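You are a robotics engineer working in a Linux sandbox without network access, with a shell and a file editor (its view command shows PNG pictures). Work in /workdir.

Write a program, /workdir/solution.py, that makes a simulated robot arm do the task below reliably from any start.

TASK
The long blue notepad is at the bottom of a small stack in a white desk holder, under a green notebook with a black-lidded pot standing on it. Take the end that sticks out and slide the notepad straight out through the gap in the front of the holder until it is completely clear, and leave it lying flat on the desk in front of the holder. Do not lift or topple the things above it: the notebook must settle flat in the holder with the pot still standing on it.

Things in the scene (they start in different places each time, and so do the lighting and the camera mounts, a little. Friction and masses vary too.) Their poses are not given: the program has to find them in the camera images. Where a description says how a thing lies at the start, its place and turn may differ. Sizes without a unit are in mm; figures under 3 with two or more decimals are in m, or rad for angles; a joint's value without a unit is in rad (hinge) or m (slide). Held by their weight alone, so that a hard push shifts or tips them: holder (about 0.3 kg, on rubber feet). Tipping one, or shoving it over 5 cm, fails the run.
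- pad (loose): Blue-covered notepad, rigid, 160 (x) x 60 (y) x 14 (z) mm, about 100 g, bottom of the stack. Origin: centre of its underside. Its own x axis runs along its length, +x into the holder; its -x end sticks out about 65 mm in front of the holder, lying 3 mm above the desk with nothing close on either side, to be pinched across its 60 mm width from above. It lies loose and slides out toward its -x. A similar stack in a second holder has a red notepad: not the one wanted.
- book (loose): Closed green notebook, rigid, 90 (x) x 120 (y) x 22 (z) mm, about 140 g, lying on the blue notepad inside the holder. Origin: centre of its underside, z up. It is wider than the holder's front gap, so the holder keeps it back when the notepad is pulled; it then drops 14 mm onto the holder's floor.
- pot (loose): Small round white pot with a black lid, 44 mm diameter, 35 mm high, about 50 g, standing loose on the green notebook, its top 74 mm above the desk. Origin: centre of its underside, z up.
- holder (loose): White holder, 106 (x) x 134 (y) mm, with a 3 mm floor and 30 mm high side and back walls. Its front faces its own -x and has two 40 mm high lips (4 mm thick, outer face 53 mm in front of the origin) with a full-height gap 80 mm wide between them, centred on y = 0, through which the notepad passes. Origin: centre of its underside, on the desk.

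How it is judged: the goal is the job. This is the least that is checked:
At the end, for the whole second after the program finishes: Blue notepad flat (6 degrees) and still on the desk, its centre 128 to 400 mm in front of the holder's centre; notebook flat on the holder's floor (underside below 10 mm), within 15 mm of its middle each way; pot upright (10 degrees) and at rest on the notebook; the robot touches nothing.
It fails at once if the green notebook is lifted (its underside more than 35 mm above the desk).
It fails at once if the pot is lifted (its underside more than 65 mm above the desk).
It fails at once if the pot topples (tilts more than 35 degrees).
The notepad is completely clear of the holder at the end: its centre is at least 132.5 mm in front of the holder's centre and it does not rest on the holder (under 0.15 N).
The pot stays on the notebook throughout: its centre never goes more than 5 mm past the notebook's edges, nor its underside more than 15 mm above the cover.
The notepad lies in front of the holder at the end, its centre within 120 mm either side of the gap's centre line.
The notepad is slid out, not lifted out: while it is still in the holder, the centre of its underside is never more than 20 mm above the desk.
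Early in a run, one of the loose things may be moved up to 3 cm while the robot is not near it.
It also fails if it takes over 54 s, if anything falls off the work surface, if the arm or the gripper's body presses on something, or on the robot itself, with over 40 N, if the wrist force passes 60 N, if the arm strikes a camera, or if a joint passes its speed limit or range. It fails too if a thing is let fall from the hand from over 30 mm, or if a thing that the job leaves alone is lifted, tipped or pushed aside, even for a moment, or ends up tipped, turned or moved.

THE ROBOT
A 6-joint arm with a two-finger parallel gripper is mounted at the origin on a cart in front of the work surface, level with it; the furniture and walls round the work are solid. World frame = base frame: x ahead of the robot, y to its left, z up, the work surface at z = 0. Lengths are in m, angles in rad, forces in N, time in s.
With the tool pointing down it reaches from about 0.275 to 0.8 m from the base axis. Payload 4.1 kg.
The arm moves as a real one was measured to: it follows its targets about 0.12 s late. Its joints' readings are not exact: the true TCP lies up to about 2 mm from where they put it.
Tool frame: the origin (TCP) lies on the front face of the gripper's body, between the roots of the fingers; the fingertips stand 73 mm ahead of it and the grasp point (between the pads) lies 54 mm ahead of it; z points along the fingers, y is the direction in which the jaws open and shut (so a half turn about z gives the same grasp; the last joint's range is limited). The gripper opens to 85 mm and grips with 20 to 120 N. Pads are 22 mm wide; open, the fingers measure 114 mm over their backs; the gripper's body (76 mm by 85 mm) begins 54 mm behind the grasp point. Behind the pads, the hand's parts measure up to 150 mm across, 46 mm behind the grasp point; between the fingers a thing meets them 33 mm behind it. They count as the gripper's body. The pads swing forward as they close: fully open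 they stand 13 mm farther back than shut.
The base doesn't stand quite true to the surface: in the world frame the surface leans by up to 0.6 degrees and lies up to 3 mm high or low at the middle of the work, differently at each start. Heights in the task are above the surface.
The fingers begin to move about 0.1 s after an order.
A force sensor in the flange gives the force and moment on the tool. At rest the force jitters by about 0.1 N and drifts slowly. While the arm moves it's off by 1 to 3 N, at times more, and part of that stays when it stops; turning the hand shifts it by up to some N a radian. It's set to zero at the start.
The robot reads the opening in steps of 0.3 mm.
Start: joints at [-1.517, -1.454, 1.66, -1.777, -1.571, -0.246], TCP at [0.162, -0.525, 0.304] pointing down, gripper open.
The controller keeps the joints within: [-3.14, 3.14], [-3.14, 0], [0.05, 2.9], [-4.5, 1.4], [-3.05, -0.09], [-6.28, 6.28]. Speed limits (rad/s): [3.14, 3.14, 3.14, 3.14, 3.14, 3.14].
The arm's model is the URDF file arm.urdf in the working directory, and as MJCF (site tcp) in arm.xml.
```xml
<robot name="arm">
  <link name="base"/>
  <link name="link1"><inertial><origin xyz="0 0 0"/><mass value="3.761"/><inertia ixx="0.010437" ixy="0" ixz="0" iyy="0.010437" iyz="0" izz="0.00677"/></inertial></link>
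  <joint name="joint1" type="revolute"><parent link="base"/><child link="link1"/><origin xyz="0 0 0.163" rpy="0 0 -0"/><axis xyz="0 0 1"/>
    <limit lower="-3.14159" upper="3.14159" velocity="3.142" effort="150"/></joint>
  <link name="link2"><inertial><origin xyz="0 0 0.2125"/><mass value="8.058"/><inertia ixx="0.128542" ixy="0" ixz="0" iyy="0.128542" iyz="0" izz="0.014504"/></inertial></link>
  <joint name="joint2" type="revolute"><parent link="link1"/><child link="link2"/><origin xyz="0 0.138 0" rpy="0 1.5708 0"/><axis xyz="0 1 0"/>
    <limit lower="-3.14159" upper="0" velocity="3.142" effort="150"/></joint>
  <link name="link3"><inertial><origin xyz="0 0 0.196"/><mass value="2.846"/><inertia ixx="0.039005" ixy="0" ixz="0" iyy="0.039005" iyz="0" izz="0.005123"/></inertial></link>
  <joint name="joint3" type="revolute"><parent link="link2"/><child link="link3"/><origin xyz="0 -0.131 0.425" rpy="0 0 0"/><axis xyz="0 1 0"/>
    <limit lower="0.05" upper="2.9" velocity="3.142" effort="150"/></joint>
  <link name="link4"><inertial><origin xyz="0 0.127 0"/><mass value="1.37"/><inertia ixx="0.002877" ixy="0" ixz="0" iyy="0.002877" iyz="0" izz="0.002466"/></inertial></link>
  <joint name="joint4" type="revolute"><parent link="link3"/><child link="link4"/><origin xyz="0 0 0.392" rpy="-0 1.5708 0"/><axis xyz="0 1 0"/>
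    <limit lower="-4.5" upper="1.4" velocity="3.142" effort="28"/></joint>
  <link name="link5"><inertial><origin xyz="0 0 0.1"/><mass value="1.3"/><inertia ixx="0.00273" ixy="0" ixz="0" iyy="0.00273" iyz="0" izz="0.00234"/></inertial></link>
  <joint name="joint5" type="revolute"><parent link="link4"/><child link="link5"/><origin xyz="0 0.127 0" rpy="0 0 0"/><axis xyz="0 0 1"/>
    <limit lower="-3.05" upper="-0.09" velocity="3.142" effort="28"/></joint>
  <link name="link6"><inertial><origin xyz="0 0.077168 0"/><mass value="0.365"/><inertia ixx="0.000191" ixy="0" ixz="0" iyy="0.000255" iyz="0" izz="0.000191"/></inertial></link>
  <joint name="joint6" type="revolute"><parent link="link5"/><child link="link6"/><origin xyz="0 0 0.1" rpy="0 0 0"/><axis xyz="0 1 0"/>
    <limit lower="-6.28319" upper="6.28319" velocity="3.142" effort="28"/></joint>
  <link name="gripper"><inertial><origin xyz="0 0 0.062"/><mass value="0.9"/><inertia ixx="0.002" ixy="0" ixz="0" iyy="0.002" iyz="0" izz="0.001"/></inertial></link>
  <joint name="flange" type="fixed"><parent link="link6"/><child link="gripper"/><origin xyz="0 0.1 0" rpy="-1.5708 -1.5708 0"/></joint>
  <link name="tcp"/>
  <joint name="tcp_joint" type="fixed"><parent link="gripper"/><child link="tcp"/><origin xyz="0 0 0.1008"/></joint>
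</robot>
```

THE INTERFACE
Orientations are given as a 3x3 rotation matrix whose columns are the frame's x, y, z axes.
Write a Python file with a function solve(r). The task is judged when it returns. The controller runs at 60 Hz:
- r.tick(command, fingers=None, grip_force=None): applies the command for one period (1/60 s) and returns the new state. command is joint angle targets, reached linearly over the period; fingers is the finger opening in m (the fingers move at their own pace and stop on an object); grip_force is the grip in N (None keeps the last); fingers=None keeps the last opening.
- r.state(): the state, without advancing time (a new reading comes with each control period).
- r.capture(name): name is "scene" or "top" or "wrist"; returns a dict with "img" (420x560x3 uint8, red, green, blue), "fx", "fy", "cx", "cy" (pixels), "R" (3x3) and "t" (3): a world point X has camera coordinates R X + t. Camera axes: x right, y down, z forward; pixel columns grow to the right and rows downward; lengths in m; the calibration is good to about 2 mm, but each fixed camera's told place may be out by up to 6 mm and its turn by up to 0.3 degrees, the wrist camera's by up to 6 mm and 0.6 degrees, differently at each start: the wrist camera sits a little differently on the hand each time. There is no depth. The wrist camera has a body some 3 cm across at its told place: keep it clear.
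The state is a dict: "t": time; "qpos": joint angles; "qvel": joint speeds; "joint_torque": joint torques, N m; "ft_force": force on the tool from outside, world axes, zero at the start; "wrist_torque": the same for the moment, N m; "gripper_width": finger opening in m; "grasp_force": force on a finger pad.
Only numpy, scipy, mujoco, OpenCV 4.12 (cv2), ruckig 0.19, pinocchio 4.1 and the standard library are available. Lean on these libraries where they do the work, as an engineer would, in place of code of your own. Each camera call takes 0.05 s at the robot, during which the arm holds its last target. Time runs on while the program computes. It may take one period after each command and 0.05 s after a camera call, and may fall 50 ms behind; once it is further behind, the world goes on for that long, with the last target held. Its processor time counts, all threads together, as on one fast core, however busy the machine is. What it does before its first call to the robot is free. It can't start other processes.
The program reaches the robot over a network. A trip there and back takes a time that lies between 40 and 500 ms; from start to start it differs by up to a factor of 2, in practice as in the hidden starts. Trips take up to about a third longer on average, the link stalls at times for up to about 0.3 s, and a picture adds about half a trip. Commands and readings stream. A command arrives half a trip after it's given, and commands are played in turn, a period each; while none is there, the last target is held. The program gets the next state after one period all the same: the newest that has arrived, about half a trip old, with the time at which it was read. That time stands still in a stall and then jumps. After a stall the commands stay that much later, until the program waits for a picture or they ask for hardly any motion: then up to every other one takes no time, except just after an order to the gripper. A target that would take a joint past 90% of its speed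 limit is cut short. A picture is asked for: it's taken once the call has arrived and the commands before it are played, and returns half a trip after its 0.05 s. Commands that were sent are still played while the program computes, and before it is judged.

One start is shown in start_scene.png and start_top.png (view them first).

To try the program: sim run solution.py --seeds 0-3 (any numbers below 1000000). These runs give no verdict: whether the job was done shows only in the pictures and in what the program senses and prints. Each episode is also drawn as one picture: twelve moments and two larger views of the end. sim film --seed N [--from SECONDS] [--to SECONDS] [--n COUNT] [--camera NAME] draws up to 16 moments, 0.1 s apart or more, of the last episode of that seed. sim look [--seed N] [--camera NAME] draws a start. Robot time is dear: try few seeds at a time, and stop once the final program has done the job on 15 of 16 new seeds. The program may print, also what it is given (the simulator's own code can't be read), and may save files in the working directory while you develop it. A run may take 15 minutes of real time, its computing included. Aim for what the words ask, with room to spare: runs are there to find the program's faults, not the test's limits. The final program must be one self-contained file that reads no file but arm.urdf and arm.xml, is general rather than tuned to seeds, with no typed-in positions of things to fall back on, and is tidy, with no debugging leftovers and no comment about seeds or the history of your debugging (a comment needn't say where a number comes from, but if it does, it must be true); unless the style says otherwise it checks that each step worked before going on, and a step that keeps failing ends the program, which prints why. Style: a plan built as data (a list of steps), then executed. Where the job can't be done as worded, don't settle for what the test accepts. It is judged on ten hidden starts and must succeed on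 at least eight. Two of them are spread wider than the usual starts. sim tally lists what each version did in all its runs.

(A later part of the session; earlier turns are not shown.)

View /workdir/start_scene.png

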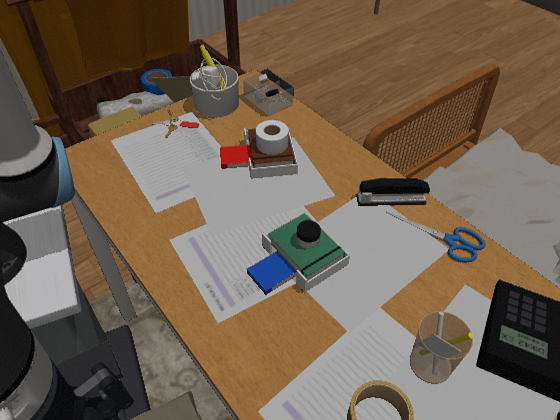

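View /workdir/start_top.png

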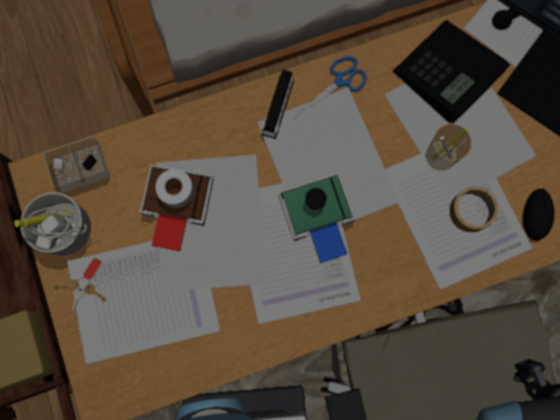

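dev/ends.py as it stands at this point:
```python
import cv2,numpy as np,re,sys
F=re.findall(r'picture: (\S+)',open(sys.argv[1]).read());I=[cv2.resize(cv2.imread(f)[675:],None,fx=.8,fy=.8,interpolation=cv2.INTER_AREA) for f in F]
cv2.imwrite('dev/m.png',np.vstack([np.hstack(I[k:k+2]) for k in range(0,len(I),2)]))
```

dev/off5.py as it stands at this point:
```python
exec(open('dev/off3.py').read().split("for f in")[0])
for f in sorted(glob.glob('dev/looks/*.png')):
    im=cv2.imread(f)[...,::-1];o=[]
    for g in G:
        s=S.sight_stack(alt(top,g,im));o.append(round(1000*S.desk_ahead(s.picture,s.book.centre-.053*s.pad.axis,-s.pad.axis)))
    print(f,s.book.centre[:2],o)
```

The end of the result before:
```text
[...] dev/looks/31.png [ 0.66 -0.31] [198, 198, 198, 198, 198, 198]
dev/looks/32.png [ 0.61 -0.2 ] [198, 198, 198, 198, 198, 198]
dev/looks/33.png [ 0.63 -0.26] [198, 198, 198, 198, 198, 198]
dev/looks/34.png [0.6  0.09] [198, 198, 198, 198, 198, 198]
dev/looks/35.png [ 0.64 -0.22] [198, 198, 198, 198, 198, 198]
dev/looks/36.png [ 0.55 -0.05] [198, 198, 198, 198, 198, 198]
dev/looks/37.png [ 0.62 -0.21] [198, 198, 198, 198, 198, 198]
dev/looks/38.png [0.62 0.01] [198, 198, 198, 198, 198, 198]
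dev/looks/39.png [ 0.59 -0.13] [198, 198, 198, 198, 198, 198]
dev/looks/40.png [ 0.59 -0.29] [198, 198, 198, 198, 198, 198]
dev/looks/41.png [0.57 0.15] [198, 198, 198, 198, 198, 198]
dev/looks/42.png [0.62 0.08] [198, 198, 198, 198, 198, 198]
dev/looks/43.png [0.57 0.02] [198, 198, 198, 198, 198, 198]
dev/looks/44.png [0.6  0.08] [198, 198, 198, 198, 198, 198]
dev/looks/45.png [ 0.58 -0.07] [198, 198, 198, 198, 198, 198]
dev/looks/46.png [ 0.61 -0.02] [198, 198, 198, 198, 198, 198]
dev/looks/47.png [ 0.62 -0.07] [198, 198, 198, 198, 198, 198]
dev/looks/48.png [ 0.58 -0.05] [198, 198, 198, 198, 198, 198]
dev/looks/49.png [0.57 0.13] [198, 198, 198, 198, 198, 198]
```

```bash
cd /workdir; cat > dev/off6.py <<'E'
exec(open('dev/off3.py').read().split("for f in")[0])
I=[]
for f in (1000,1):
    im=cv2.imread(f'dev/looks/{f}.png');P=alt(top,(1,1,1),im[...,::-1])
    w=cv2.morphologyEx(P.mask(S.WOOD),cv2.MORPH_OPEN,np.ones((5,5),np.uint8));o=im.copy();o[w>0]=(255,0,255);I.append(np.hstack([im,o]))
cv2.imwrite('dev/m.png',cv2.resize(np.vstack(I),None,fx=1.5,fy=1.5))
E
python dev/off6.py
```

View /workdir/dev/m.png

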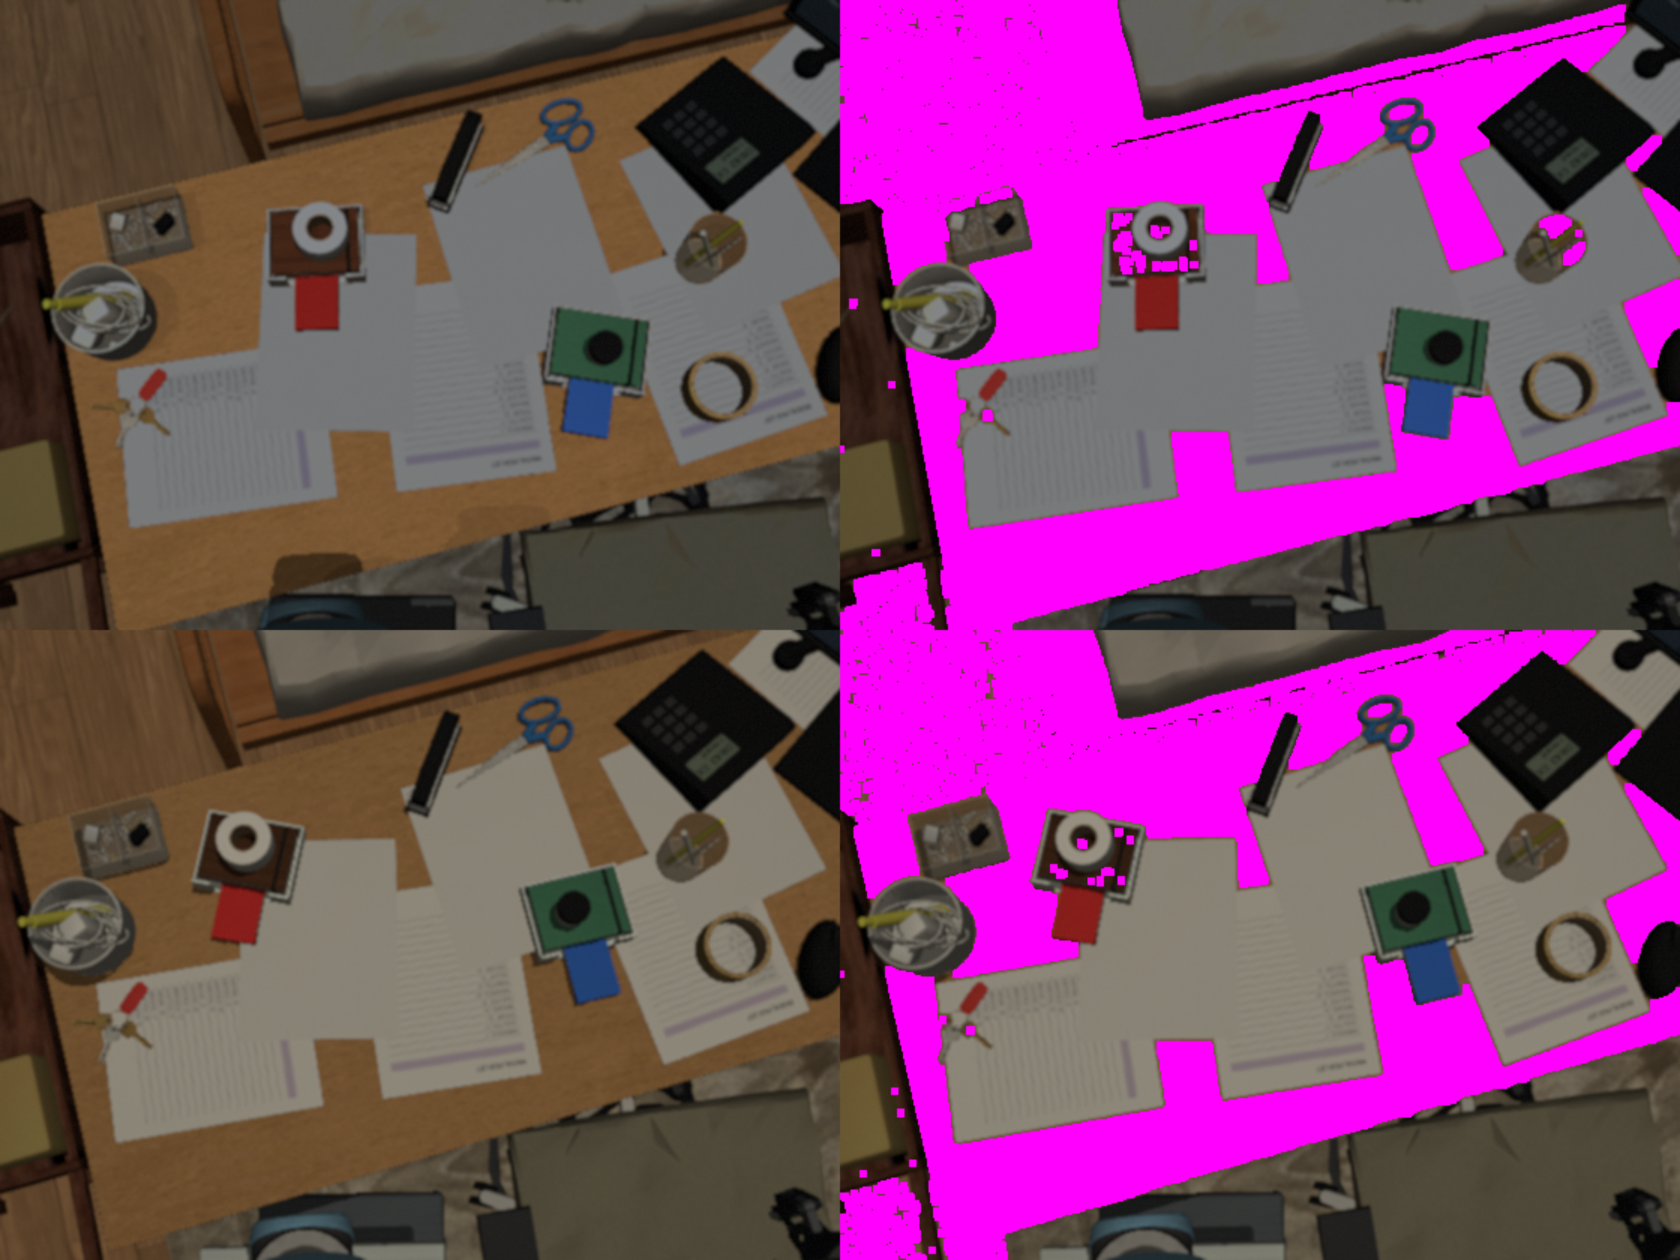

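```bash
cd /workdir; f=$(sim film --seed 1000 --from 0 --to 3 --n 12 --camera top | sed 's/picture: //'); python -c "
import cv2,numpy as np
cv2.imwrite('dev/m.png',cv2.resize(np.vstack([cv2.imread('$f'),cv2.imread('pics/film_27_1000.png')[675:]]),None,fx=1.5,fy=1.5))"
```

View /workdir/dev/m.png

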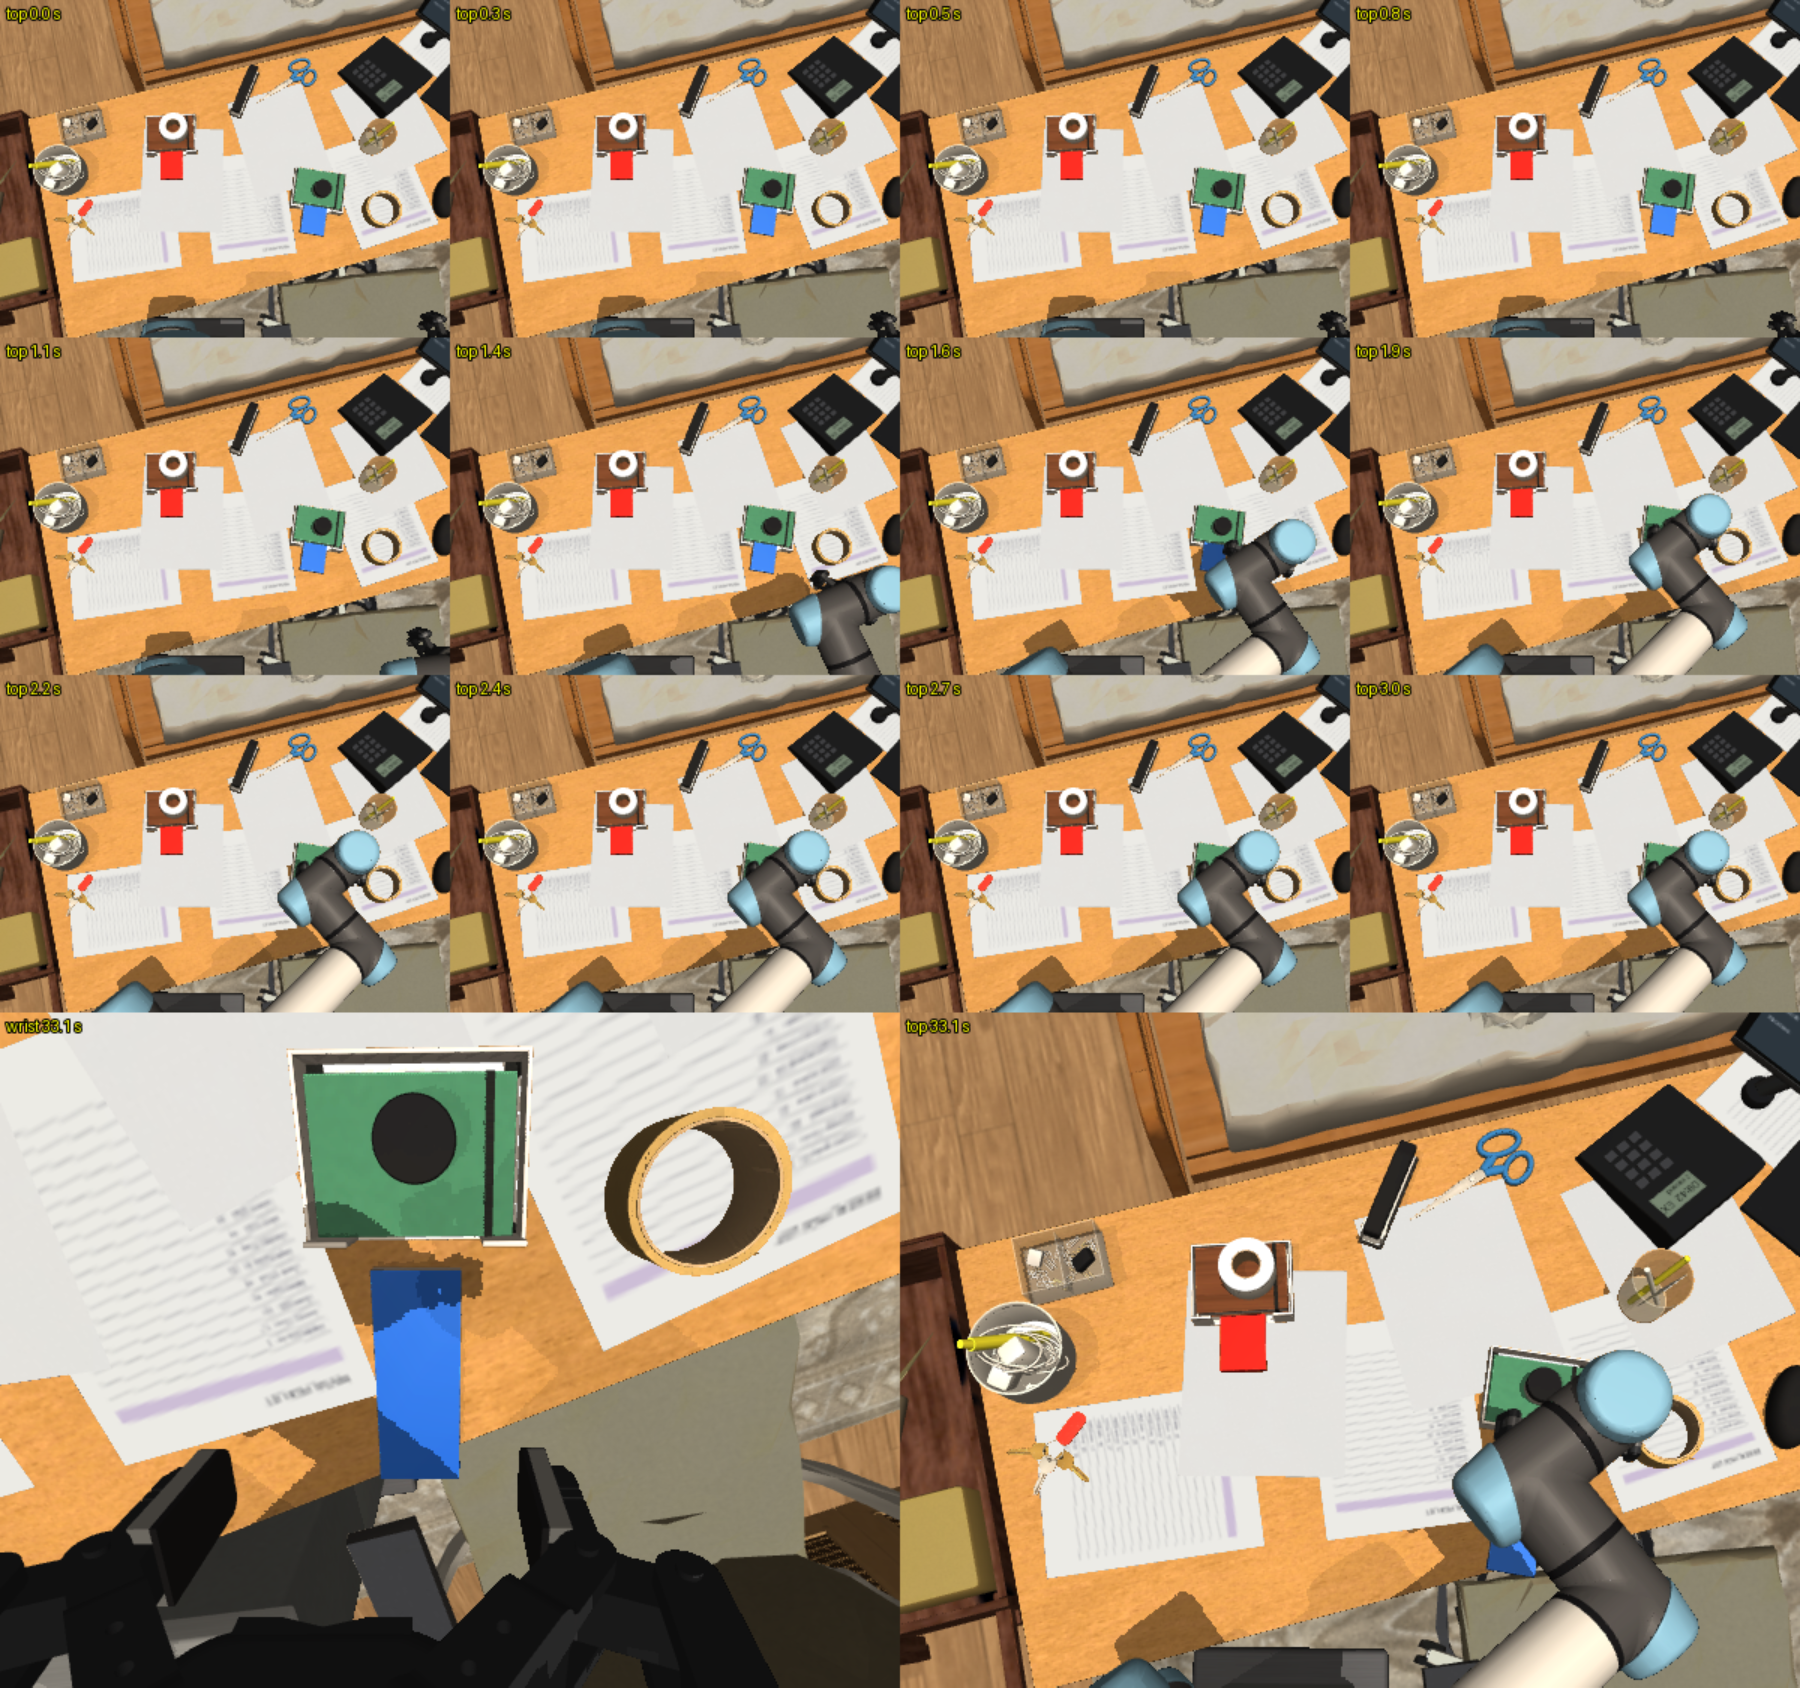

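```bash
cd /workdir; sim run solution.py --seeds 1000; sim run solution.py --seeds 2000-2007 | tee dev/f2.txt | grep -v -e drawn -e printed; python dev/ends.py dev/f2.txt
```

View /workdir/dev/m.png

```text
seed 1000: ran (33.09 s)
  peaks (forces smoothed over 0.04 s; joint_speed as a share of its limit): {'wrist_N': 12.12, 'joint_speed': 0.63}
  printed:
    The notepad lies about 9 mm clear of the holder.
    The notebook is down; the pot stands on it, 35 mm in from the nearest edge.
seed 1000 drawn, picture: /workdir/pics/film_28_1000.png
1 run
seed 2000: ran (5.92 s)
  peaks (forces smoothed over 0.04 s; joint_speed as a share of its limit): {'wrist_N': 4.09, 'joint_speed': 0.32}
    Step 'survey the stack' failed (try 1 of 3): no blue notepad by a green notebook in the picture.
    Step 'survey the stack' failed (try 2 of 3): no blue notepad by a green notebook in the picture.
    Step 'survey the stack' failed (try 3 of 3): no blue notepad by a green notebook in the picture.
    Giving up.
seed 2001: ran (33.61 s)
  peaks (forces smoothed over 0.04 s; joint_speed as a share of its limit): {'wrist_N': 10.21, 'joint_speed': 0.63}
    The notepad lies about 22 mm clear of the holder.
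    The notebook is down; the pot stands on it, 36 mm in from the nearest edge.
seed 2002: ran (28.37 s)
  peaks (forces smoothed over 0.04 s; joint_speed as a share of its limit): {'wrist_N': 12.17, 'joint_speed': 0.63}
    The notepad lies about 23 mm clear of the holder.
    The notebook is down; the pot stands on it, 32 mm in from the nearest edge.
seed 2003: ran (34.52 s)
  peaks (forces smoothed over 0.04 s; joint_speed as a share of its limit): {'wrist_N': 9.11, 'joint_speed': 0.63}
    The notepad lies about 23 mm clear of the holder.
    The notebook is down; the pot stands on it, 38 mm in from the nearest edge.
seed 2004: ran (30.53 s)
  peaks (forces smoothed over 0.04 s; joint_speed as a share of its limit): {'wrist_N': 10.96, 'joint_speed': 0.63}
    The notepad lies about 23 mm clear of the holder.
    The notebook is down; the pot stands on it, 33 mm in from the nearest edge.
seed 2005: ran (33.38 s)
  peaks (forces smoothed over 0.04 s; joint_speed as a share of its limit): {'wrist_N': 11.03, 'joint_speed': 0.63}
    The notepad lies about 21 mm clear of the holder.
    The notebook is down; the pot stands on it, 22 mm in from the nearest edge.
seed 2006: ran (30.97 s)
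  peaks (forces smoothed over 0.04 s; joint_speed as a share of its limit): {'wrist_N': 12.11, 'joint_speed': 0.63}
    The notepad lies about 22 mm clear of the holder.
    The notebook is down; the pot stands on it, 39 mm in from the nearest edge.
seed 2007: ran (36.1 s)
  peaks (forces smoothed over 0.04 s; joint_speed as a share of its limit): {'wrist_N': 10.81, 'joint_speed': 0.63}
    The notepad lies about 20 mm clear of the holder.
    The notebook is down; the pot stands on it, 30 mm in from the nearest edge.
8 run
```

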